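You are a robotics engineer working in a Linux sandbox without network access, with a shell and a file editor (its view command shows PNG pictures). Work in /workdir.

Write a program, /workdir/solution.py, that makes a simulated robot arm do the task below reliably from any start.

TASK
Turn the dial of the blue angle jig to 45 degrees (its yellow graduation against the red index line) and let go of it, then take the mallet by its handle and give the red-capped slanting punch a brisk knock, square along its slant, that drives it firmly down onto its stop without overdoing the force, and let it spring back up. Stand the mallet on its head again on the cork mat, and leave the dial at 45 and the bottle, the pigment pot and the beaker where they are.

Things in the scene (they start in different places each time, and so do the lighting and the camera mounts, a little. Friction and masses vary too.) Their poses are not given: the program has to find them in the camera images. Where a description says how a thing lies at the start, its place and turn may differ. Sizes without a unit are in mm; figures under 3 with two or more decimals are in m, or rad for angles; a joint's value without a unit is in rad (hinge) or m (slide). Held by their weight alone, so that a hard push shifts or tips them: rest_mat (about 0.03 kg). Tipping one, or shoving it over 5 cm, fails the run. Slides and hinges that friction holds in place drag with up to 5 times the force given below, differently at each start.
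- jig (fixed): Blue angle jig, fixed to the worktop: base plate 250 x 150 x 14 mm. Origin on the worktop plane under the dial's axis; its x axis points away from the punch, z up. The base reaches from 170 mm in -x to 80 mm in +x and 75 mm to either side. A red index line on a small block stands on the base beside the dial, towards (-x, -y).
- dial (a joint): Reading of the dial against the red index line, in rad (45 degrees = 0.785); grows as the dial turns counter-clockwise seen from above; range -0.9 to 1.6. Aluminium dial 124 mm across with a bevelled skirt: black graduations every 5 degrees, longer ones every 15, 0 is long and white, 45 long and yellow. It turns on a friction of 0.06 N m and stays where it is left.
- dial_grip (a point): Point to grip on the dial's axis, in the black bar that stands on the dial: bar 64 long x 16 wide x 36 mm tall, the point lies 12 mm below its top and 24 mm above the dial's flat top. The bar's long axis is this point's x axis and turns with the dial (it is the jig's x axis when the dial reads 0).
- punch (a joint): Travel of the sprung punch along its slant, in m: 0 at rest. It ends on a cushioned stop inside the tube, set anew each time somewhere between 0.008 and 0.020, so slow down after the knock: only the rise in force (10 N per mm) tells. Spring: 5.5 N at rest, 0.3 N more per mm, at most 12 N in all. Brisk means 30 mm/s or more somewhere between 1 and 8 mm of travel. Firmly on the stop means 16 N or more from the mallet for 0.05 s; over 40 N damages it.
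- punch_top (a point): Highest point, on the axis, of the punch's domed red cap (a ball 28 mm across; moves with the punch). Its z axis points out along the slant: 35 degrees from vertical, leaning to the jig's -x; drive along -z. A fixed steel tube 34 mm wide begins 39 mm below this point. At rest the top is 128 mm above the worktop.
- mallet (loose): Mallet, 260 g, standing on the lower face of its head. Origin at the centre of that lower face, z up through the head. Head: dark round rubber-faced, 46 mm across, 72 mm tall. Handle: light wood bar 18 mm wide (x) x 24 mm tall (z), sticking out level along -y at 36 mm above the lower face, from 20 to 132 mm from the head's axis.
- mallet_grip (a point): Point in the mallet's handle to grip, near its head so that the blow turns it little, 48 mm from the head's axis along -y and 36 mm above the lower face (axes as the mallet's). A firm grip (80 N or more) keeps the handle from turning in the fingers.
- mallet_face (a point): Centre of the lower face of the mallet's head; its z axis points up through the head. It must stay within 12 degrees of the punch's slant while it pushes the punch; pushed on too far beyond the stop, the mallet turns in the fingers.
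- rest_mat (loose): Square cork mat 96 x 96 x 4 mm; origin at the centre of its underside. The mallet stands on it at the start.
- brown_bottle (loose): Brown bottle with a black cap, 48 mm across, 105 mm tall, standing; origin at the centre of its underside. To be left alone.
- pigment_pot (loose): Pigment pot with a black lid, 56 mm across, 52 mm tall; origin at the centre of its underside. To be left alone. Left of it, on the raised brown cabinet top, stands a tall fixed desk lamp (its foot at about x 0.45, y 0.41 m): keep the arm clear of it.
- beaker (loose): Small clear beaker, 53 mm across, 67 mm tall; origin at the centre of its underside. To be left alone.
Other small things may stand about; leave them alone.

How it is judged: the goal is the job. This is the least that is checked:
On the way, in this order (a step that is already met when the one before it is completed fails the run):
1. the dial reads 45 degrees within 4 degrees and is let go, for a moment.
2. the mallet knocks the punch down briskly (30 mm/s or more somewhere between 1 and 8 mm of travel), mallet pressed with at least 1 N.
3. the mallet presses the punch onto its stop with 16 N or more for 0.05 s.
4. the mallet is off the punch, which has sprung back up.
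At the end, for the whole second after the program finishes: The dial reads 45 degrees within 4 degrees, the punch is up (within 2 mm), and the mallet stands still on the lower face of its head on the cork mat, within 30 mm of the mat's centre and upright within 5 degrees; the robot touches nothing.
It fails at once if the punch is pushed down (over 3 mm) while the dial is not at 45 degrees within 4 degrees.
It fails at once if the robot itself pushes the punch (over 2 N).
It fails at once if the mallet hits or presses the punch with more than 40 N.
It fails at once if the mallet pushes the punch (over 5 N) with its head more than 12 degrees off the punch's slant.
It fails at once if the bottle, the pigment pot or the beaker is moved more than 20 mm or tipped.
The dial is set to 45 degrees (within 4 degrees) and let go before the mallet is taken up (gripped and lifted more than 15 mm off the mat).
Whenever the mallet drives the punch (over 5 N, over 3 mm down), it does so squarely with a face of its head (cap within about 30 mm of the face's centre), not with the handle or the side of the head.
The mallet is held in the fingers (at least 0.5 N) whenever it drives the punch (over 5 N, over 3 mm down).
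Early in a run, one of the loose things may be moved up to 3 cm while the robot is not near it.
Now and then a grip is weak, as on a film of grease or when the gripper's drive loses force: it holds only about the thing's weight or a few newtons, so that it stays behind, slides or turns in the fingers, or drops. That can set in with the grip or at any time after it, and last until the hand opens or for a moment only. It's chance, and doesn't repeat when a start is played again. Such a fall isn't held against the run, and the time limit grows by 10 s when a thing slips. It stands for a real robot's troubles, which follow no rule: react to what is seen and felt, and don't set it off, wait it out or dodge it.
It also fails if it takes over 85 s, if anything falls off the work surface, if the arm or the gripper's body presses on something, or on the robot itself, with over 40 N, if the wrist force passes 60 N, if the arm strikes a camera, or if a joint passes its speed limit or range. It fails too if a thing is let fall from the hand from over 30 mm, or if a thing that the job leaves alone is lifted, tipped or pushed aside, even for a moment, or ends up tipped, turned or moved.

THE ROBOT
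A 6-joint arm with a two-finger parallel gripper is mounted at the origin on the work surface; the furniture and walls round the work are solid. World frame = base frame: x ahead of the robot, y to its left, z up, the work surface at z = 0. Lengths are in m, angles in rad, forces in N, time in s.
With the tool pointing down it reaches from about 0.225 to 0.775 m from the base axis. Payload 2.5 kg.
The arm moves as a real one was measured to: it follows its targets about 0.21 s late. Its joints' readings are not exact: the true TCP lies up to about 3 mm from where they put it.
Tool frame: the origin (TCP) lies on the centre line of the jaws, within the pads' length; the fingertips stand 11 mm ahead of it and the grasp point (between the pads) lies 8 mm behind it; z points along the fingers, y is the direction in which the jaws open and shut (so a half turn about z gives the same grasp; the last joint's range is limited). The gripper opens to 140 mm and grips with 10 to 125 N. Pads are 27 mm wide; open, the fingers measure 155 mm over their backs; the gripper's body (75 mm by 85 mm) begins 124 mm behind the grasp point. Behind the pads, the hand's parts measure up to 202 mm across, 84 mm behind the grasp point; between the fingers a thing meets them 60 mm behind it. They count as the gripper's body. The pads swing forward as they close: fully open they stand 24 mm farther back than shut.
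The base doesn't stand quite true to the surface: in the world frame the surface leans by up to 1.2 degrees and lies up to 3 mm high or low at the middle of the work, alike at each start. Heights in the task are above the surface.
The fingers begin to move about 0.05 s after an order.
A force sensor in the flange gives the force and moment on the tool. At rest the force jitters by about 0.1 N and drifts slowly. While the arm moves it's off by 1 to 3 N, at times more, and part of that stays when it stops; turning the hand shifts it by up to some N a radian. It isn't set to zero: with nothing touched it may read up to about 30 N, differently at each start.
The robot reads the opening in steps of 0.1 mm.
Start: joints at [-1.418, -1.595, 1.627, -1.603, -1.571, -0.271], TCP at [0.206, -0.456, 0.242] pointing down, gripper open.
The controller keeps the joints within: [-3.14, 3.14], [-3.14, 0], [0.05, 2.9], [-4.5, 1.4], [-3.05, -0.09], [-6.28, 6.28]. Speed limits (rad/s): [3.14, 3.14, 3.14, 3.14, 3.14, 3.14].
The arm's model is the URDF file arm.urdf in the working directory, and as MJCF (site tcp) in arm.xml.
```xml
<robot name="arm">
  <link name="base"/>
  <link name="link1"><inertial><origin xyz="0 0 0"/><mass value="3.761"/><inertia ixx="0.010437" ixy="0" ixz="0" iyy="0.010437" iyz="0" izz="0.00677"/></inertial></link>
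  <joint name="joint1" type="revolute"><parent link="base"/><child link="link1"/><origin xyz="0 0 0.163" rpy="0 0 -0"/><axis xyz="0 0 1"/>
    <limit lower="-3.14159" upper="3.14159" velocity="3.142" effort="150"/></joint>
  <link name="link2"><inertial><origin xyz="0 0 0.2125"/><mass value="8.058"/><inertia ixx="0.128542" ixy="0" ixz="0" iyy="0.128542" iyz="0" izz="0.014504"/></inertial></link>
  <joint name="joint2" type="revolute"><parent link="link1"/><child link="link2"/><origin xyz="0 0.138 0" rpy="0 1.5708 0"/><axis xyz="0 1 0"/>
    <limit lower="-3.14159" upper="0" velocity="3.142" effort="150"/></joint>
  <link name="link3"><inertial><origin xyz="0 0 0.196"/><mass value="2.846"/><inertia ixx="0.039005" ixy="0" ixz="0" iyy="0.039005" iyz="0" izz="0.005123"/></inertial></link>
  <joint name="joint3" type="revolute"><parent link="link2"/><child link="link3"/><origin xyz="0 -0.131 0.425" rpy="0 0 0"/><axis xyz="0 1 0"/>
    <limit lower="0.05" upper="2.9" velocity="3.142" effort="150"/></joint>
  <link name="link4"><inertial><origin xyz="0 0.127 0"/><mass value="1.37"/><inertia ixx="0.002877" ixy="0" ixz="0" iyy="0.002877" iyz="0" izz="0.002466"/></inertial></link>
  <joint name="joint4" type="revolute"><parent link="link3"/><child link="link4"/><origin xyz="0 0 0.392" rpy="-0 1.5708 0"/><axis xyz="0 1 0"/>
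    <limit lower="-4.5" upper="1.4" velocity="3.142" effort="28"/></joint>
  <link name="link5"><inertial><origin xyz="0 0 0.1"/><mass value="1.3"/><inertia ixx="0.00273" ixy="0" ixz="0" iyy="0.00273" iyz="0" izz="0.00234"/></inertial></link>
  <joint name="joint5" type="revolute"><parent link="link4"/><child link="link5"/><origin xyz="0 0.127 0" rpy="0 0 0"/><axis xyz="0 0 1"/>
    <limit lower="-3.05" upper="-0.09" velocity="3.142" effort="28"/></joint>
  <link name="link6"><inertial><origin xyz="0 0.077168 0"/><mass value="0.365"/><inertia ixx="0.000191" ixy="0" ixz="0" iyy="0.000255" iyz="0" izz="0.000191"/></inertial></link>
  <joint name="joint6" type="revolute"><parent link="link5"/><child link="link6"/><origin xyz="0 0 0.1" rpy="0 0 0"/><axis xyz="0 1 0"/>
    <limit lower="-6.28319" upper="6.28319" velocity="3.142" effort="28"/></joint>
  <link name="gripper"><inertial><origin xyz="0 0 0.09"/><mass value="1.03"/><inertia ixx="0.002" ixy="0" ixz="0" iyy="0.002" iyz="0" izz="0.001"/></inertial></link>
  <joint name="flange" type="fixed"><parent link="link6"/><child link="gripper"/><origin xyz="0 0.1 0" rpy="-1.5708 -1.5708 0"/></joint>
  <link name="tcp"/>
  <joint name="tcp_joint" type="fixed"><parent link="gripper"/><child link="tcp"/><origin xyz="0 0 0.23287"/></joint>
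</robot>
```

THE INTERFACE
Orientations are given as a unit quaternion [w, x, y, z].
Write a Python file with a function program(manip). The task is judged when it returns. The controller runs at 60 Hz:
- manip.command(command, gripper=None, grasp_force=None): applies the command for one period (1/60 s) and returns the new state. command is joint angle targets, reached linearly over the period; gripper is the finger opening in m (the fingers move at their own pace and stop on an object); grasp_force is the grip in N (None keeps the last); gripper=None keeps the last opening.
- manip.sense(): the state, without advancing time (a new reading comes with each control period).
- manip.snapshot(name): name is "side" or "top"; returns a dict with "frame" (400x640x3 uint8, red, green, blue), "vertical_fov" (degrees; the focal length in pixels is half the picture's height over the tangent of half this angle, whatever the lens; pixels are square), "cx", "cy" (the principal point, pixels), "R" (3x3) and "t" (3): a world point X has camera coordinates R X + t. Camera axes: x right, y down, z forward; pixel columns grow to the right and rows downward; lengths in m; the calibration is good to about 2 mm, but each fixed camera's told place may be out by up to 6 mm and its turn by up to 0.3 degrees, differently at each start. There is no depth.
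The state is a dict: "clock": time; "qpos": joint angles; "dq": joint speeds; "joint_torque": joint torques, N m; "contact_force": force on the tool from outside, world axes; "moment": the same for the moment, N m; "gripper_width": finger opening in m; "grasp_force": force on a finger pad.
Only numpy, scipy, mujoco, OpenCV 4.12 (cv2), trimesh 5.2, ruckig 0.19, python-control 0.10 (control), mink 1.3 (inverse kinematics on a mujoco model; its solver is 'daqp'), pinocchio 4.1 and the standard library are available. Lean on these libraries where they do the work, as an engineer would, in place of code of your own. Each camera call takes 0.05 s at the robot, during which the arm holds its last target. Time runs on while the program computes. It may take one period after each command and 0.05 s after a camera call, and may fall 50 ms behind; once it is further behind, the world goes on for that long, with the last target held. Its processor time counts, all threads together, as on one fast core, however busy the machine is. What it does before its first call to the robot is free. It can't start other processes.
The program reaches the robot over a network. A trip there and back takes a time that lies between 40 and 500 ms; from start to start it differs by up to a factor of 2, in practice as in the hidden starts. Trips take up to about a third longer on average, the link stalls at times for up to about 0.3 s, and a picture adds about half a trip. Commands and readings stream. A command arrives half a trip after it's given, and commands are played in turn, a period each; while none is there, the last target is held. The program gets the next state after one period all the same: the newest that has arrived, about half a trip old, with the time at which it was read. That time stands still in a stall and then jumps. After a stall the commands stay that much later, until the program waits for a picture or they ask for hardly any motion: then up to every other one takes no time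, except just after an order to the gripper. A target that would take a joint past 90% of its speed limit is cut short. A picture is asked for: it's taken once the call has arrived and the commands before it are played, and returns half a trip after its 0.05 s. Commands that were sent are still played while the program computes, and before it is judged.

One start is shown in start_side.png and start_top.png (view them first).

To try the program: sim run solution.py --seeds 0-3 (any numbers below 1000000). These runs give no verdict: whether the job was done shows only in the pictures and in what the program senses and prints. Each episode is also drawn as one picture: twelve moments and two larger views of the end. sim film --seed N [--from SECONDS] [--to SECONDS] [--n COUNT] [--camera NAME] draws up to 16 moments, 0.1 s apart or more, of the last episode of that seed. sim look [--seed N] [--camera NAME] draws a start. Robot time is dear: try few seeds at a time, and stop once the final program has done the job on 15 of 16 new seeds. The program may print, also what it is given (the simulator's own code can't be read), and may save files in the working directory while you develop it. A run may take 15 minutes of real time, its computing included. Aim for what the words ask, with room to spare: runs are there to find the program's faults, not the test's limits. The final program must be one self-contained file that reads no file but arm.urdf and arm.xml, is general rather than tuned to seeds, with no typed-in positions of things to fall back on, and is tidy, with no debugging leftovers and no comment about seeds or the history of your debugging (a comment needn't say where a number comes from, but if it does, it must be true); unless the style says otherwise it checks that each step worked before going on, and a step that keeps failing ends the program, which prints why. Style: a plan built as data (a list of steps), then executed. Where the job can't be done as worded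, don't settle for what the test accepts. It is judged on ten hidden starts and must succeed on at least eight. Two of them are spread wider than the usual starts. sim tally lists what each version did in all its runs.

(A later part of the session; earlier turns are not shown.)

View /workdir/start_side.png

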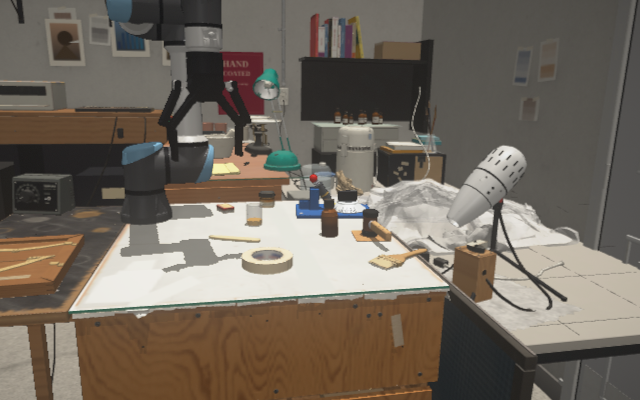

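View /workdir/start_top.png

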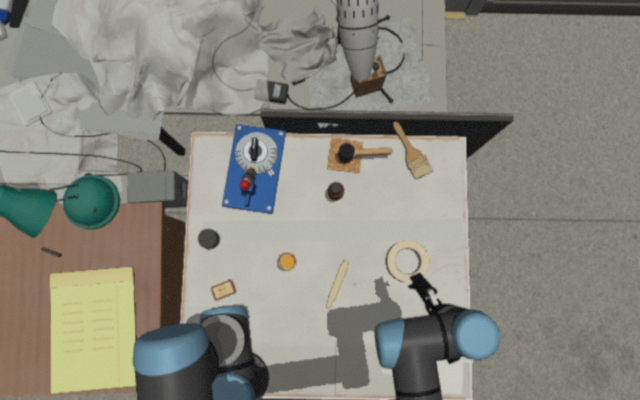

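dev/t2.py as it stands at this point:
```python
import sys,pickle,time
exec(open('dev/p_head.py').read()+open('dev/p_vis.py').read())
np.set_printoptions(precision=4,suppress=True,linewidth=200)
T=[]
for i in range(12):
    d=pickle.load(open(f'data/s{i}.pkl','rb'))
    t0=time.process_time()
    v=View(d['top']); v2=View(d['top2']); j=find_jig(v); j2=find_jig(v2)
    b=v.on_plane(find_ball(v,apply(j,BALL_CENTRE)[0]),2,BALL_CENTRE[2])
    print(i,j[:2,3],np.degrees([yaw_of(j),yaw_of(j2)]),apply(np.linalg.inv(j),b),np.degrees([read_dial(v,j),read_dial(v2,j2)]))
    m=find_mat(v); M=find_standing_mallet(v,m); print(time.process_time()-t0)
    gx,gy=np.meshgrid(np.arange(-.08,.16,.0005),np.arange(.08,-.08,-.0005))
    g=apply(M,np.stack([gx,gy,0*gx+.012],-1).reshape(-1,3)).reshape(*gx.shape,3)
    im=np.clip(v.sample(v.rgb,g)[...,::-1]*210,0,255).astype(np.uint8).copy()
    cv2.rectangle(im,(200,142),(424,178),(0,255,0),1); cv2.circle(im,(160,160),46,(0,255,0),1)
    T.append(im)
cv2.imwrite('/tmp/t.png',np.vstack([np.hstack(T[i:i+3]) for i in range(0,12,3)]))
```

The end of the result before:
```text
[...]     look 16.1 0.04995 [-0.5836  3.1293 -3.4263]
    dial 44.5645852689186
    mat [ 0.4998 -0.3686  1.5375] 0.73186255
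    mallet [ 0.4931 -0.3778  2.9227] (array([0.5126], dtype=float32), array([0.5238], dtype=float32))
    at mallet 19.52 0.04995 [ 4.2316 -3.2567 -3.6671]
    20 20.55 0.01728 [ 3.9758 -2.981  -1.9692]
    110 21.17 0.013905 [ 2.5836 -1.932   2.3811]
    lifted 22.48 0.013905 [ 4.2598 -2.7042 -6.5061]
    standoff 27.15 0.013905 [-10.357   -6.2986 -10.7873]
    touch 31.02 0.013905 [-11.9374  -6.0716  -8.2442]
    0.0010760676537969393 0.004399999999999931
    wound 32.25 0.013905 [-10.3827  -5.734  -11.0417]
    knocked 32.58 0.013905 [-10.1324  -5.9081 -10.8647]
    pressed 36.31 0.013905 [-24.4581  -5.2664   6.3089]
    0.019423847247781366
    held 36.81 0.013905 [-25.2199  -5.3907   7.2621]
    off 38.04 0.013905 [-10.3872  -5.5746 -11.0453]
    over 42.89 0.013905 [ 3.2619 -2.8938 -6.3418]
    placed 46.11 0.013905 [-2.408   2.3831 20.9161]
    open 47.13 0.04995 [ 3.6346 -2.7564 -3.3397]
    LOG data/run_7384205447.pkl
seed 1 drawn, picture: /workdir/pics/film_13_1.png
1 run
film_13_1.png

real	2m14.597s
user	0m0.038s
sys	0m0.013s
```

View /workdir/pics/film_13_1.png

```bash
cd /workdir; python -c "import matplotlib; print(matplotlib.__version__)"
cat > dev/lg.py <<'E'
import sys,pickle
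exec(open('dev/p_head.py').read()+open('dev/p_vis.py').read()+open('dev/p_arm.py').read())
np.set_printoptions(precision=2,suppress=True,linewidth=220)
model=mujoco.MjModel.from_xml_path('arm.xml'); cfg=mink.Configuration(model)
def fk(q): cfg.update(np.array(q)); return cfg.get_transform_frame_to_world('tcp','site').as_matrix()@Arm.HAND_IN_TCP
def load(n): return pickle.load(open(f'data/run_{n}.pkl','rb'))
def dump(log,a,b,k):
    ref=fk(log[b][0]); inv=np.linalg.inv(ref); f0=log[a][3]['contact_force']; m0=log[a][3]['moment']
    for i in range(a,b,k):
        q,g,gf,s=log[i]
        print(i,'%.2f'%s['clock'],(inv@fk(q))[:3,3]*1e3,(inv@fk(s['qpos']))[:3,3]*1e3,'F',(s['contact_force']-f0)@ref[:3,:3],'M',(s['moment']-m0)@ref[:3,:3],'w%.1f g%.1f'%(s['gripper_width']*1e3,s['grasp_force']))
E
cat > dev/t3.py <<'E'
exec(open('dev/lg.py').read())
log,pics,marks=load(7384205447); M={n:i for i,n in marks}; print(marks)
dump(log,M['down'],M['closed'],4); print()
dump(log,M['down'],M['turned'],12); print()
dump(log,M['standoff'],M['touch']+30,8); print()
dump(log,M['wound'],M['knocked']+40,2); print()
dump(log,M['wound'],M['held'],8); print()
dump(log,M['over'],M['placed'],8)
L=[]
for i,n,p in pics[3:]:
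    v=View(p); c=v.project(fk(log[i-1][0])[:3,3]).astype(int)
    L.append(cv2.resize(p['frame'][c[1]-60:c[1]+40,c[0]-60:c[0]+60,::-1],None,fx=4,fy=4,interpolation=cv2.INTER_CUBIC))
L=[cv2.resize(l,(480,400)) for l in L]; L+= [L[0]*0]*(12-len(L))
cv2.imwrite('/tmp/t.png',np.vstack([np.hstack(L[i:i+4]) for i in range(0,12,4)]))
E
python dev/t3.py
```

View /tmp/t.png

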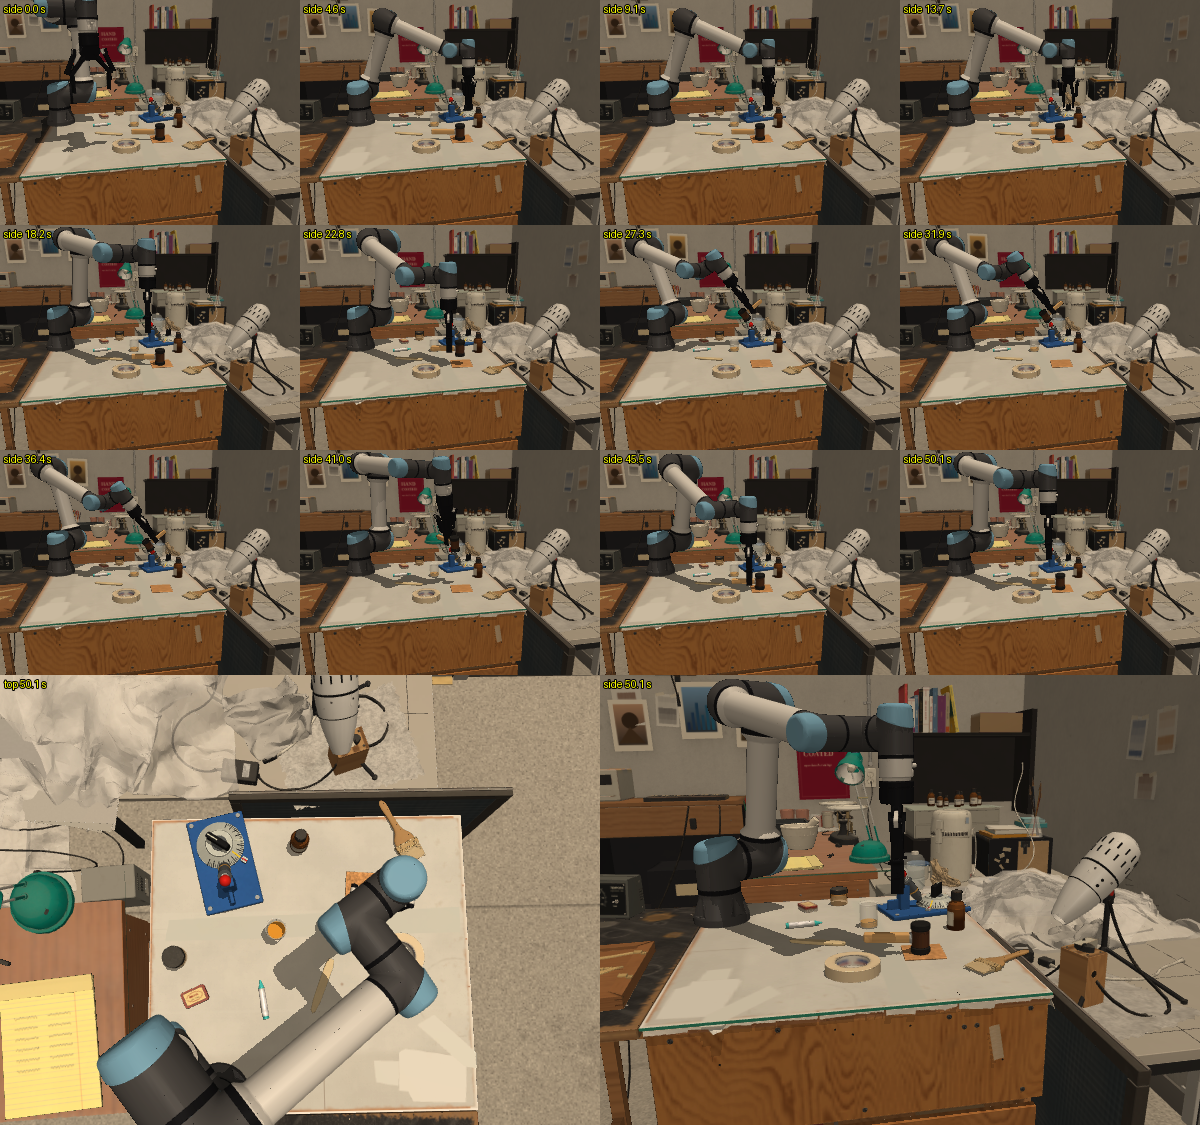

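```text
3.11.2
[(207, 'down'), (307, 'closed'), (359, 'centred'), (402, '40N'), (452, '+1y'), (503, '+1x'), (678, 'turned'), (739, 'open'), (893, 'look'), (1073, 'at mallet'), (1134, '20'), (1171, '110'), (1250, 'lifted'), (1492, 'standoff'), (1687, 'touch'), (1760, 'wound'), (1781, 'knocked'), (2004, 'pressed'), (2034, 'held'), (2108, 'off'), (2360, 'over'), (2516, 'placed'), (2577, 'open')]
207 4.01 [-0.  0.  0.] [-0.03  0.01  0.22] F [0. 0. 0.] M [0. 0. 0.] w59.9 g0.0
211 4.10 [-0.  0.  0.] [-0.02 -0.    0.1 ] F [-0.17 -0.19 -0.11] M [-0.01 -0.01  0.01] w59.9 g0.0
215 4.17 [-0.  0.  0.] [-0.03  0.01  0.03] F [-0.16 -0.22 -0.03] M [0.01 0.   0.  ] w59.9 g0.0
219 4.20 [-0.  0.  0.] [ 0.   -0.    0.02] F [-0.02 -0.37  0.11] M [-0.01 -0.01  0.  ] w59.9 g0.0
223 4.29 [-0.  0.  0.] [ 0.01  0.02 -0.01] F [ 0.03 -0.19  0.03] M [-0.   -0.01 -0.  ] w59.9 g0.0
227 4.37 [-0.  0.  0.] [0.   0.   0.01] F [-0.04 -0.4   0.21] M [ 0.   -0.01 -0.01] w59.9 g0.0
231 4.42 [-0.  0.  0.] [ 0.01 -0.01  0.01] F [-0.   -0.53  0.13] M [-0.    0.01 -0.  ] w57.6 g0.0
235 4.50 [-0.  0.  0.] [ 0.01 -0.02  0.02] F [ 0.15 -0.2   0.34] M [-0.01 -0.01 -0.01] w39.8 g0.0
239 4.55 [-0.  0.  0.] [-0.01  0.01  0.02] F [-0.05 -0.21 -0.02] M [-0.01 -0.   -0.  ] w27.3 g0.0
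243 4.62 [-0.  0.  0.] [-0.02 -1.99  0.25] F [  3.69 -19.51  -7.63] M [-5.59 -1.16  0.25] w15.7 g10.9
247 4.69 [-0.  0.  0.] [-0.03 -2.08  0.21] F [  2.1  -15.94  -5.2 ] M [-4.89 -0.89  0.24] w15.7 g11.0
251 4.76 [-0.  0.  0.] [-0.03 -2.1   0.24] F [  2.42 -15.85  -5.08] M [-4.84 -0.91  0.24] w15.7 g11.0
255 4.83 [-0.  0.  0.] [-0.03 -2.11  0.23] F [  2.42 -15.52  -5.16] M [-4.83 -0.91  0.25] w15.7 g11.0
259 4.89 [-0.  0.  0.] [-0.03 -2.12  0.23] F [  2.37 -15.35  -5.  ] M [-4.84 -0.91  0.24] w15.7 g11.0
263 4.96 [-0.  0.  0.] [-0.03 -2.11  0.23] F [  2.07 -15.52  -5.01] M [-4.83 -0.91  0.25] w15.7 g11.0
267 5.03 [-0.  0.  0.] [-0.01 -2.12  0.25] F [  2.29 -15.58  -5.09] M [-4.83 -0.9   0.24] w15.7 g11.0
271 5.08 [-0.  0.  0.] [-0.05 -2.12  0.23] F [  2.29 -15.33  -4.96] M [-4.83 -0.91  0.24] w15.7 g11.0
275 5.15 [-0.  0.  0.] [-0.02 -2.09  0.23] F [  2.23 -15.59  -4.84] M [-4.83 -0.91  0.25] w15.7 g11.0
279 5.23 [-0.  0.  0.] [-0.03 -2.13  0.25] F [  2.25 -15.47  -4.9 ] M [-4.83 -0.91  0.26] w15.7 g11.0
283 5.30 [-0.  0.  0.] [-0.05 -2.1   0.21] F [  2.3  -15.74  -5.08] M [-4.83 -0.91  0.24] w15.7 g11.0
287 5.37 [-0.  0.  0.] [-0.05 -2.1   0.22] F [  2.38 -15.54  -4.79] M [-4.83 -0.92  0.23] w15.7 g11.0
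291 5.42 [-0.  0.  0.] [-0.01 -2.1   0.24] F [  2.28 -15.65  -5.17] M [-4.83 -0.9   0.26] w15.7 g11.0
295 5.49 [-0.  0.  0.] [-0.04 -2.1   0.23] F [  2.45 -15.71  -5.2 ] M [-4.84 -0.91  0.24] w15.7 g11.0
299 5.56 [-0.  0.  0.] [-0.02 -2.09  0.25] F [  2.37 -15.72  -4.98] M [-4.83 -0.91  0.25] w15.7 g11.0
303 5.63 [-0.  0.  0.] [-0.04 -2.1   0.22] F [  2.54 -15.6   -4.99] M [-4.84 -0.9   0.25] w15.7 g11.0

207 4.01 [ 0. -0.  0.] [-0.02  0.02  0.22] F [0. 0. 0.] M [0. 0. 0.] w59.9 g0.0
219 4.20 [ 0. -0.  0.] [-0.   -0.    0.02] F [-0.23 -0.29  0.11] M [-0.02 -0.    0.  ] w59.9 g0.0
231 4.42 [ 0. -0.  0.] [ 0.01 -0.01  0.01] F [-0.31 -0.43  0.13] M [ 0.    0.01 -0.  ] w57.6 g0.0
243 4.62 [ 0. -0.  0.] [-1.18 -1.61  0.25] F [ -8.35 -18.02  -7.63] M [-5.22  2.31  0.25] w15.7 g10.9
255 4.83 [ 0. -0.  0.] [-1.25 -1.7   0.23] F [ -7.05 -14.03  -5.16] M [-4.46  2.07  0.25] w15.7 g11.0
267 5.03 [ 0. -0.  0.] [-1.24 -1.71  0.25] F [ -7.2  -14.01  -5.09] M [-4.46  2.08  0.24] w15.7 g11.0
279 5.23 [ 0. -0.  0.] [-1.26 -1.71  0.25] F [ -7.17 -13.89  -4.9 ] M [-4.45  2.07  0.26] w15.7 g11.0
291 5.42 [ 0. -0.  0.] [-1.23 -1.7   0.24] F [ -7.24 -14.05  -5.17] M [-4.45  2.07  0.26] w15.7 g11.0
303 5.63 [ 0. -0.  0.] [-1.26 -1.69  0.22] F [ -7.01 -14.16  -4.99] M [-4.46  2.08  0.25] w15.7 g11.0
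315 5.83 [ 0. -0.  0.] [-1.24 -1.68  0.22] F [ -7.45 -14.27  -4.78] M [-4.47  2.08  0.25] w15.7 g11.0
327 6.03 [ 0. -0.  0.] [-1.22 -1.68  0.21] F [ -7.45 -13.97  -4.89] M [-4.45  2.07  0.25] w15.7 g11.0
339 6.22 [ 0. -0.  0.] [-1.22 -1.67  0.23] F [ -7.23 -13.97  -5.02] M [-4.46  2.07  0.25] w15.7 g11.0
351 6.42 [ 0. -0.  0.] [-1.24 -1.67  0.22] F [ -7.05 -14.08  -4.84] M [-4.46  2.08  0.25] w15.7 g11.0
363 6.62 [ 0. -0.  0.] [-1.26 -1.71  0.25] F [ -7.39 -13.93  -4.93] M [-4.46  2.07  0.25] w15.7 g11.0
375 6.83 [ 0. -0.  0.] [-1.24 -1.72  0.39] F [ -7.63 -13.33  -2.2 ] M [-4.1   2.21 -0.01] w14.0 g44.1
387 7.02 [ 0. -0.  0.] [-1.28 -1.73  0.36] F [ -7.45 -13.5   -2.58] M [-4.12  2.2  -0.01] w14.0 g44.1
399 7.22 [ 0. -0.  0.] [-1.26 -1.73  0.36] F [ -7.57 -13.54  -2.7 ] M [-4.12  2.19 -0.02] w14.0 g44.1
411 7.42 [0.58 0.81 0.  ] [-1.25 -1.73  0.4 ] F [ -7.77 -13.27  -2.88] M [-4.11  2.21 -0.01] w14.0 g44.1
423 7.59 [0.58 0.81 0.  ] [-1.23 -1.69  0.4 ] F [ -8.22 -14.62  -3.53] M [-4.51  2.33 -0.03] w14.0 g44.0
435 7.83 [0.58 0.81 0.  ] [-1.14 -1.55  0.37] F [ -9.5  -18.56  -5.55] M [-5.72  2.8   0.01] w14.0 g43.8
447 8.01 [0.58 0.81 0.  ] [-1.13 -1.53  0.38] F [ -9.58 -18.95  -5.65] M [-5.86  2.83  0.  ] w14.0 g43.8
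459 8.22 [ 0.81 -0.58 -0.  ] [-1.12 -1.52  0.36] F [ -9.91 -19.09  -5.49] M [-5.88  2.85 -0.01] w14.0 g43.8
471 8.43 [ 0.81 -0.58 -0.  ] [-1.14 -1.58  0.35] F [-10.11 -16.78  -4.01] M [-5.17  3.12 -0.01] w14.0 g43.9
483 8.61 [ 0.81 -0.58 -0.  ] [-1.13 -1.85  0.39] F [-13.03  -9.82   1.31] M [-2.96  3.99 -0.02] w14.0 g44.5
495 8.82 [ 0.81 -0.58 -0.  ] [-1.11 -1.92  0.37] F [-14.09  -7.65   2.66] M [-2.25  4.24 -0.05] w14.0 g44.6
507 9.03 [ 0.19 -0.14 -0.  ] [-1.12 -1.93  0.38] F [-14.14  -7.69   2.75] M [-2.17  4.28 -0.04] w14.0 g44.7
519 9.22 [ 0. -0.  0.] [-1.13 -1.93  0.37] F [-13.91  -7.47   2.71] M [-2.17  4.27 -0.04] w14.0 g44.7
531 9.43 [ 0. -0.  0.] [-1.28 -1.83  0.39] F [ -9.51 -11.67  -1.58] M [-3.64  2.84 -0.08] w14.0 g44.3
543 9.63 [ 0. -0.  0.] [-1.3  -1.78  0.4 ] F [ -7.86 -13.1   -2.47] M [-4.01  2.35 -0.19] w14.0 g44.1
555 9.83 [ 0. -0.  0.] [-1.28 -1.67  0.37] F [ -7.55 -12.68  -2.04] M [-3.83  2.23 -0.2 ] w14.0 g44.2
567 10.02 [ 0. -0.  0.] [-1.22 -1.6   0.39] F [ -6.69 -11.01  -2.2 ] M [-3.51  2.17 -0.19] w14.0 g44.2
579 10.23 [ 0. -0.  0.] [-1.16 -1.46  0.37] F [-7.03 -9.79 -0.16] M [-3.08  2.13 -0.2 ] w14.0 g44.3
591 10.41 [ 0. -0.  0.] [-1.14 -1.35  0.39] F [-6.96 -8.28 -0.12] M [-2.72  2.13 -0.19] w14.0 g44.4
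603 10.59 [ 0. -0.  0.] [-1.1  -1.23  0.36] F [-6.51 -6.87  0.27] M [-2.31  2.15 -0.19] w14.0 g44.5
615 10.82 [ 0. -0.  0.] [-1.06 -1.09  0.39] F [-6.46 -3.53  2.  ] M [-1.8   2.21 -0.2 ] w14.0 g44.6
627 11.02 [ 0.  0. -0.] [-1.07 -0.97  0.37] F [-7.35 -2.6   2.82] M [-1.37  2.29 -0.19] w14.0 g44.6
639 11.22 [0. 0. 0.] [-1.06 -0.88  0.37] F [-7.76 -1.13  3.45] M [-1.01  2.37 -0.2 ] w14.0 g44.7
651 11.43 [0. 0. 0.] [-1.05 -0.82  0.38] F [-8.04 -0.72  3.48] M [-0.9   2.42 -0.19] w14.0 g44.7
663 11.60 [0. 0. 0.] [-1.07 -0.84  0.37] F [-7.71 -0.86  3.77] M [-0.87  2.41 -0.19] w14.0 g44.7
675 11.83 [0. 0. 0.] [-1.04 -0.82  0.38] F [-7.88 -0.97  3.6 ] M [-0.88  2.41 -0.2 ] w14.0 g44.7

1492 27.78 [-0.    0.    9.08] [ 0.34 -0.07  8.89] F [0. 0. 0.] M [0. 0. 0.] w13.9 g109.3
1500 27.93 [-0.    0.    9.08] [ 0.35 -0.08  8.88] F [-0.25  0.23  0.14] M [-0.01  0.02  0.01] w13.9 g109.3
1508 28.07 [ 0.   -0.    8.41] [ 0.32 -0.05  8.89] F [-0.05  0.18  0.13] M [0.01 0.01 0.  ] w13.9 g109.3
1516 28.18 [ 0.   -0.    7.34] [ 0.34 -0.09  8.88] F [-0.16  0.45 -0.08] M [ 0.01  0.02 -0.02] w13.9 g109.3
1524 28.32 [ 0.   -0.    6.28] [ 0.31 -0.07  8.78] F [-0.18  0.44  0.03] M [ 0.01 -0.    0.  ] w13.9 g109.3
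1532 28.47 [ 0.   -0.    5.21] [ 0.33 -0.06  8.08] F [-0.44  0.47  0.13] M [0.   0.01 0.  ] w13.9 g109.3
1540 28.59 [ 0.   -0.    4.14] [ 0.36 -0.05  7.19] F [-0.23  0.32  0.34] M [0.01 0.02 0.  ] w13.9 g109.3
1548 28.73 [ 0.   -0.    3.08] [ 0.32 -0.06  6.25] F [0.31 0.02 0.27] M [-0.    0.01 -0.  ] w13.9 g109.3
1556 28.87 [ 0.   -0.    2.01] [ 0.34 -0.08  5.14] F [-0.29  0.2   0.13] M [-0.01  0.01 -0.01] w13.9 g109.3
1564 28.99 [ 0.   -0.    0.94] [ 0.34 -0.07  4.16] F [-0.35 -0.09 -0.08] M [-0.    0.   -0.01] w13.9 g109.3
1572 29.12 [ 0.   -0.   -0.12] [ 0.37 -0.11  3.08] F [-0.48 -0.49 -0.35] M [ 0.01  0.01 -0.02] w13.9 g109.3
1580 29.26 [ 0.   -0.   -1.19] [ 0.35 -0.07  2.02] F [-0.07 -0.2  -0.08] M [-0.01  0.01 -0.01] w13.9 g109.3
1588 29.39 [ 0.   -0.   -2.26] [ 0.33 -0.04  0.98] F [-0.43 -0.29  0.27] M [ 0.    0.01 -0.02] w13.9 g109.3
1596 29.53 [ 0.   -0.   -3.32] [ 0.34 -0.07 -0.16] F [-0.6   0.04  0.01] M [ 0. -0. -0.] w13.9 g109.3
1604 29.65 [ 0.   -0.   -4.39] [ 0.34 -0.07 -1.09] F [-0.28  0.08  0.16] M [-0.    0.01  0.  ] w13.9 g109.3
1612 29.79 [ 0.   -0.   -5.46] [ 0.36 -0.08 -2.25] F [ 0.01 -0.04  0.26] M [-0.  0. -0.] w13.9 g109.3
1620 29.93 [ 0.   -0.   -6.52] [ 0.33 -0.08 -3.29] F [-0.24  0.28  0.42] M [-0.01  0.   -0.01] w13.9 g109.3
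1628 30.07 [ 0.   -0.   -7.59] [ 0.32 -0.06 -4.42] F [-0.25  0.07  0.6 ] M [ 0. -0. -0.] w13.9 g109.3
1636 30.18 [ 0.   -0.   -8.66] [ 0.33 -0.09 -5.36] F [ 0.34 -0.36  0.29] M [-0.01 -0.   -0.01] w13.9 g109.3
1644 30.32 [ 0.   -0.   -9.72] [ 0.35 -0.07 -6.5 ] F [-0.1  -0.27  0.04] M [ 0.  0. -0.] w13.9 g109.3
1652 30.46 [  0.    -0.   -10.79] [ 0.33 -0.07 -7.56] F [-0.39 -0.28 -0.2 ] M [ 0.01  0.01 -0.01] w13.9 g109.3
1660 30.59 [  0.    -0.   -11.86] [ 0.35 -0.08 -8.64] F [-0.48 -0.09 -0.01] M [-0.    0.   -0.01] w13.9 g109.3
1668 30.73 [  0.    -0.   -12.92] [ 0.36 -0.08 -9.78] F [-0.16 -0.6   0.14] M [-0.    0.01 -0.01] w13.9 g109.3
1676 30.85 [  0.    -0.   -13.99] [  0.34  -0.07 -10.7 ] F [-0.2  -0.02  0.4 ] M [ 0.    0.02 -0.02] w13.9 g109.3
1684 30.99 [  0.    -0.   -15.06] [  0.34  -0.09 -11.83] F [-0.56  0.46  1.3 ] M [-0.04 -0.02 -0.01] w13.9 g109.4
1692 31.11 [  0.    -0.   -13.26] [  0.2   -0.02 -12.63] F [ 0.14 -0.94  4.64] M [-0.3  -0.34 -0.06] w13.9 g109.8
1700 31.27 [ 0.  -0.  -6.6] [  0.17  -0.01 -13.87] F [-0.12 -0.9   5.57] M [-0.31 -0.38 -0.06] w13.9 g109.8
1708 31.40 [ 0.   -0.   -0.46] [  0.23  -0.03 -14.44] F [ 0.09 -0.44  4.79] M [-0.24 -0.27 -0.04] w13.9 g109.8
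1716 31.52 [-0.  0. -0.] [  0.25  -0.02 -11.89] F [-0.07  0.04 -0.43] M [0.1  0.04 0.01] w13.9 g109.4

1760 32.27 [ 0.   0.  20.4] [ 0.33 -0.11 20.19] F [0. 0. 0.] M [0. 0. 0.] w13.9 g109.4
1762 32.29 [ 0.   -0.   20.04] [ 0.34 -0.08 20.21] F [-0.13  0.14 -0.05] M [-0.01  0.02 -0.01] w13.9 g109.4
1764 32.33 [ 0.   -0.   18.69] [ 0.33 -0.08 20.21] F [0.17 0.12 0.18] M [-0.01  0.01  0.  ] w13.9 g109.4
1766 32.37 [ 0.   -0.   16.23] [ 0.35 -0.07 20.22] F [ 0.02  0.04 -0.46] M [-0.    0.02  0.  ] w13.9 g109.4
1768 32.39 [ 0.   -0.   13.28] [ 0.33 -0.06 20.22] F [-0.15  0.12 -0.22] M [-0.    0.02  0.  ] w13.9 g109.4
1770 32.42 [ 0.   -0.   10.28] [ 0.35 -0.05 20.22] F [-0.   -0.02 -0.26] M [-0.    0.01  0.  ] w13.9 g109.4
1772 32.45 [ 0.   -0.    7.28] [ 0.34 -0.07 20.22] F [ 0.14  0.04 -0.24] M [-0.01  0.01  0.01] w13.9 g109.4
1774 32.48 [ 0.   -0.    4.54] [ 0.34 -0.08 20.21] F [ 0.01 -0.   -0.2 ] M [-0.    0.01  0.01] w13.9 g109.4
1776 32.52 [ 0.   -0.    2.69] [ 0.35 -0.08 20.2 ] F [ 0.14 -0.07  0.01] M [-0.01  0.01  0.  ] w13.9 g109.4
1778 32.57 [ 0. -0.  2.] [ 0.31 -0.1  20.02] F [-0.02  0.2   0.2 ] M [-0.01 -0.01  0.  ] w13.9 g109.4
1780 32.58 [0.   0.   1.91] [ 0.27 -0.06 19.99] F [-0.14  0.25  0.01] M [0.01 0.01 0.01] w13.9 g109.4
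1782 32.59 [0.   0.   1.91] [ 0.33 -0.05 19.73] F [ 0.49  0.23 -0.05] M [ 0.   -0.01  0.01] w13.9 g109.4
1784 32.65 [0.   0.   1.91] [ 0.21 -0.03 18.43] F [0.08 0.52 0.34] M [-0.02 -0.01  0.01] w13.9 g109.4
1786 32.69 [0.   0.   1.91] [ 0.17  0.01 16.72] F [0.23 0.34 1.02] M [-0.02  0.01  0.  ] w13.9 g109.4
1788 32.72 [0.   0.   1.91] [ 0.18  0.01 15.42] F [-0.16  0.42  1.51] M [-0.02 -0.01  0.01] w13.9 g109.4
1790 32.75 [0.   0.   1.91] [ 0.19  0.04 13.48] F [0.09 0.52 1.77] M [ 0.01 -0.01 -0.  ] w13.9 g109.4
1792 32.79 [0.   0.   1.91] [ 0.25  0.02 10.93] F [-0.16 -0.31  0.64] M [-0.    0.01 -0.  ] w13.9 g109.4
1794 32.82 [0.   0.   1.91] [ 0.3  -0.    9.46] F [-0.24 -0.39 -0.65] M [-0.01  0.01  0.  ] w13.9 g109.4
1796 32.85 [0.   0.   1.91] [ 0.28 -0.    7.76] F [-1.65 -0.08  6.01] M [-0.2   0.03 -0.03] w13.9 g109.8
1798 32.90 [0.   0.   1.91] [0.21 0.03 5.83] F [-0.79 -0.79  5.73] M [-0.23 -0.26 -0.04] w13.9 g109.8
1800 32.92 [0.   0.   1.91] [0.18 0.   5.09] F [-0.7  -0.42  5.99] M [-0.23 -0.29 -0.03] w13.9 g109.8
1802 32.96 [0.   0.   1.91] [0.19 0.03 4.3 ] F [-0.23 -0.66  6.36] M [-0.23 -0.32 -0.03] w13.9 g109.8
1804 32.98 [0.   0.   1.91] [0.2  0.01 3.96] F [-0.11 -0.75  6.96] M [-0.23 -0.33 -0.03] w13.9 g109.8
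1806 33.01 [ 0.  -0.   1.7] [ 0.15 -0.    3.44] F [ 0.24 -0.97  7.26] M [-0.25 -0.39 -0.03] w13.9 g109.9
1808 33.06 [ 0.   -0.    1.36] [0.17 0.02 2.88] F [ 0.35 -0.33  7.12] M [-0.26 -0.42 -0.03] w13.9 g109.9
1810 33.10 [ 0.   -0.    1.03] [0.15 0.02 2.61] F [ 0.55 -0.6   7.06] M [-0.26 -0.43 -0.03] w13.9 g109.9
1812 33.13 [ 0.  -0.   0.7] [ 0.15 -0.01  2.42] F [ 0.42 -0.22  6.89] M [-0.27 -0.43 -0.04] w13.9 g109.9
1814 33.17 [ 0.   -0.    0.36] [0.15 0.01 2.29] F [ 0.34 -0.6   7.25] M [-0.29 -0.43 -0.04] w13.9 g109.9
1816 33.20 [-0.   0.   0.2] [0.13 0.02 2.2 ] F [ 0.21 -0.33  7.25] M [-0.28 -0.44 -0.05] w13.9 g109.9
1818 33.23 [-0.    0.    0.09] [0.14 0.02 2.14] F [ 0.26 -0.46  7.52] M [-0.29 -0.45 -0.04] w13.9 g109.9
1820 33.27 [-0.    0.    0.06] [0.1  0.01 2.08] F [ 0.17 -0.48  7.08] M [-0.32 -0.46 -0.05] w13.9 g109.9

1760 32.27 [-0.   0.  31.4] [ 0.33 -0.11 31.18] F [0. 0. 0.] M [0. 0. 0.] w13.9 g109.4
1768 32.39 [ 0.   -0.   24.28] [ 0.33 -0.06 31.22] F [-0.15  0.12 -0.22] M [-0.    0.02  0.  ] w13.9 g109.4
1776 32.52 [ 0.   -0.   13.69] [ 0.35 -0.08 31.2 ] F [ 0.14 -0.07  0.01] M [-0.01  0.01  0.  ] w13.9 g109.4
1784 32.65 [-0.    0.   12.91] [ 0.21 -0.03 29.42] F [0.08 0.52 0.34] M [-0.02 -0.01  0.01] w13.9 g109.4
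1792 32.79 [-0.    0.   12.91] [ 0.25  0.02 21.93] F [-0.16 -0.31  0.64] M [-0.    0.01 -0.  ] w13.9 g109.4
1800 32.92 [-0.    0.   12.91] [ 0.18  0.   16.09] F [-0.7  -0.42  5.99] M [-0.23 -0.29 -0.03] w13.9 g109.8
1808 33.06 [-0.   -0.   12.36] [ 0.17  0.02 13.88] F [ 0.35 -0.33  7.12] M [-0.26 -0.42 -0.03] w13.9 g109.9
1816 33.20 [-0.  -0.  11.2] [ 0.13  0.02 13.2 ] F [ 0.21 -0.33  7.25] M [-0.28 -0.44 -0.05] w13.9 g109.9
1824 33.33 [-0.   -0.   10.92] [ 0.12  0.   12.89] F [ 0.08 -0.61  7.61] M [-0.34 -0.47 -0.05] w13.9 g109.9
1832 33.46 [-0.  -0.  10.1] [ 0.12  0.02 12.12] F [ 0.51 -0.65  7.36] M [-0.31 -0.51 -0.04] w13.9 g109.9
1840 33.60 [-0.   -0.    9.45] [ 0.12  0.01 11.38] F [ 0.84 -0.8   7.76] M [-0.31 -0.52 -0.06] w13.9 g109.9
1848 33.73 [-0.  -0.   8.9] [ 0.11  0.05 10.86] F [ 0.38 -0.82  7.81] M [-0.33 -0.54 -0.06] w13.9 g110.0
1856 33.87 [-0.   -0.    8.19] [ 0.09  0.02 10.15] F [ 0.71 -0.92  7.74] M [-0.35 -0.55 -0.05] w13.9 g110.0
1864 33.99 [-0.   -0.    7.62] [0.13 0.03 9.54] F [ 0.27 -0.2   8.09] M [-0.34 -0.56 -0.05] w13.9 g110.0
1872 34.12 [-0.   -0.    7.03] [0.11 0.03 8.95] F [ 0.57 -0.44  8.01] M [-0.35 -0.6  -0.05] w13.9 g110.0
1880 34.24 [-0.   -0.    6.49] [0.09 0.04 8.39] F [ 0.48 -0.73  8.78] M [-0.36 -0.61 -0.05] w13.9 g110.0
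1888 34.40 [-0.   -0.    5.91] [0.07 0.05 7.67] F [ 0.87 -0.65  8.42] M [-0.37 -0.64 -0.07] w13.9 g110.1
1896 34.52 [-0.   -0.    5.24] [0.11 0.03 7.06] F [ 0.5  -0.7   8.91] M [-0.37 -0.65 -0.05] w13.9 g110.1
1904 34.67 [-0.   -0.    4.74] [0.09 0.04 6.5 ] F [ 0.82 -0.77  9.38] M [-0.39 -0.68 -0.05] w13.9 g110.1
1912 34.80 [-0.   -0.    4.11] [0.09 0.03 5.87] F [ 0.58 -0.42  9.3 ] M [-0.39 -0.7  -0.05] w13.9 g110.1
1920 34.93 [-0.   -0.    3.51] [0.09 0.08 5.31] F [ 0.56 -0.45  9.48] M [-0.4  -0.71 -0.06] w13.9 g110.1
1928 35.07 [-0.   -0.    2.97] [0.07 0.05 4.75] F [ 0.25 -0.75  9.51] M [-0.42 -0.74 -0.06] w13.9 g110.1
1936 35.20 [-0.   -0.    2.42] [0.09 0.04 4.15] F [ 0.53 -0.89  9.84] M [-0.42 -0.74 -0.08] w13.9 g110.2
1944 35.31 [-0.   -0.    1.92] [0.08 0.04 3.72] F [ 0.52 -1.02  9.9 ] M [-0.43 -0.77 -0.08] w13.9 g110.2
1952 35.47 [-0.   -0.    1.41] [0.07 0.04 3.07] F [ 0.81 -1.13 10.58] M [-0.44 -0.79 -0.08] w13.9 g110.2
1960 35.59 [-0.   -0.    0.87] [0.08 0.06 2.56] F [ 1.01 -1.04 10.3 ] M [-0.45 -0.8  -0.06] w13.9 g110.2
1968 35.73 [-0.   -0.    0.43] [0.05 0.07 2.11] F [ 0.98 -1.12 10.58] M [-0.47 -0.83 -0.08] w13.9 g110.2
1976 35.87 [-0.  -0.   0.1] [0.   0.06 1.53] F [ 0.9  -2.05 13.88] M [-0.64 -1.01 -0.1 ] w13.9 g110.6
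1984 36.00 [-0.    0.    0.09] [-0.11  0.12  1.1 ] F [ 1.07 -2.32 17.63] M [-0.88 -1.27 -0.14] w13.9 g111.1
1992 36.12 [-0.   -0.    0.04] [-0.22  0.12  0.79] F [ 1.22 -2.81 20.37] M [-1.06 -1.46 -0.19] w13.9 g111.4
2000 36.25 [-0.    0.   -0.01] [-0.28  0.12  0.63] F [ 1.43 -3.44 21.68] M [-1.19 -1.55 -0.19] w13.9 g111.6
2008 36.38 [-0.    0.   -0.01] [-0.34  0.12  0.56] F [ 1.19 -3.5  22.67] M [-1.23 -1.61 -0.2 ] w13.9 g111.7
2016 36.52 [-0.    0.   -0.01] [-0.33  0.13  0.5 ] F [ 1.35 -3.62 22.85] M [-1.27 -1.65 -0.2 ] w13.9 g111.8
2024 36.65 [-0.    0.   -0.01] [-0.35  0.12  0.48] F [ 1.4  -3.74 22.83] M [-1.27 -1.66 -0.21] w13.9 g111.8
2032 36.79 [-0.    0.   -0.01] [-0.35  0.13  0.46] F [ 1.68 -3.47 23.09] M [-1.27 -1.68 -0.21] w13.9 g111.8

2360 43.52 [-0.  0. 14.] [-0.18  0.13 13.73] F [0. 0. 0.] M [0. 0. 0.] w13.9 g109.3
2368 43.67 [-0.  0. 14.] [-0.18  0.14 13.72] F [-0.29  0.19 -0.08] M [-0.    0.01  0.  ] w13.9 g109.3
2376 43.79 [-0.    0.   13.52] [-0.18  0.14 13.72] F [ 0.08  0.02 -0.15] M [-0.01 -0.    0.  ] w13.9 g109.3
2384 43.92 [-0.    0.   12.46] [-0.17  0.13 13.74] F [ 0.09  0.04 -0.02] M [-0.01 -0.   -0.01] w13.9 g109.3
2392 44.06 [-0.    0.   11.39] [-0.17  0.1  13.63] F [-0.02 -0.21  0.08] M [-0.01  0.    0.01] w13.9 g109.3
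2400 44.20 [-0.    0.   10.32] [-0.18  0.11 12.98] F [0.27 0.16 0.22] M [-0.02  0.01  0.  ] w13.9 g109.3
2408 44.33 [-0.    0.    9.26] [-0.19  0.12 12.1 ] F [ 0.08  0.46 -0.26] M [-0. -0.  0.] w13.9 g109.2
2416 44.47 [-0.    0.    8.19] [-0.18  0.13 11.13] F [-0.1   0.63  0.24] M [ 0.01  0.   -0.  ] w13.9 g109.3
2424 44.59 [-0.    0.    7.12] [-0.19  0.13 10.16] F [ 0.38  0.14 -0.  ] M [-0.01  0.02  0.01] w13.9 g109.3
2432 44.73 [-0.    0.    6.06] [-0.19  0.13  9.08] F [ 0.42  0.26 -0.26] M [-0.01  0.01  0.01] w13.9 g109.3
2440 44.87 [-0.    0.    4.99] [-0.19  0.15  7.98] F [ 0.57 -0.17 -0.24] M [-0.01  0.    0.01] w13.9 g109.3
2448 45.00 [-0.    0.    3.92] [-0.18  0.14  6.93] F [ 0.61  0.03 -0.14] M [-0.01 -0.01  0.01] w13.9 g109.3
2456 45.12 [-0.    0.    2.86] [-0.18  0.12  5.95] F [0.12 0.34 0.22] M [-0.   -0.01  0.01] w13.9 g109.3
2464 45.27 [-0.    0.    1.79] [-0.2   0.15  4.79] F [0.01 0.34 0.36] M [-0.01  0.    0.  ] w13.9 g109.3
2472 45.40 [-0.    0.    0.72] [-0.19  0.13  3.73] F [0.47 0.13 0.54] M [-0.01 -0.    0.01] w13.9 g109.3
2480 45.52 [-0. -0.  0.] [-0.18  0.11  2.76] F [-0.7   0.78  3.03] M [0.09 0.23 0.  ] w13.9 g109.4
2488 45.67 [-0. -0.  0.] [ 0.19 -0.16  2.32] F [-3.25  1.81 13.4 ] M [0.56 0.74 0.11] w13.9 g110.7
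2496 45.79 [-0. -0.  0.] [ 0.47 -0.46  2.04] F [-5.21  2.99 21.83] M [0.96 1.26 0.15] w13.9 g111.7
2504 45.93 [-0. -0.  0.] [ 0.68 -0.6   1.87] F [-6.62  3.73 26.  ] M [1.13 1.47 0.21] w13.9 g112.2
2512 46.07 [-0. -0.  0.] [ 0.73 -0.65  1.81] F [-7.13  3.6  27.02] M [1.19 1.53 0.2 ] w13.9 g112.3
```

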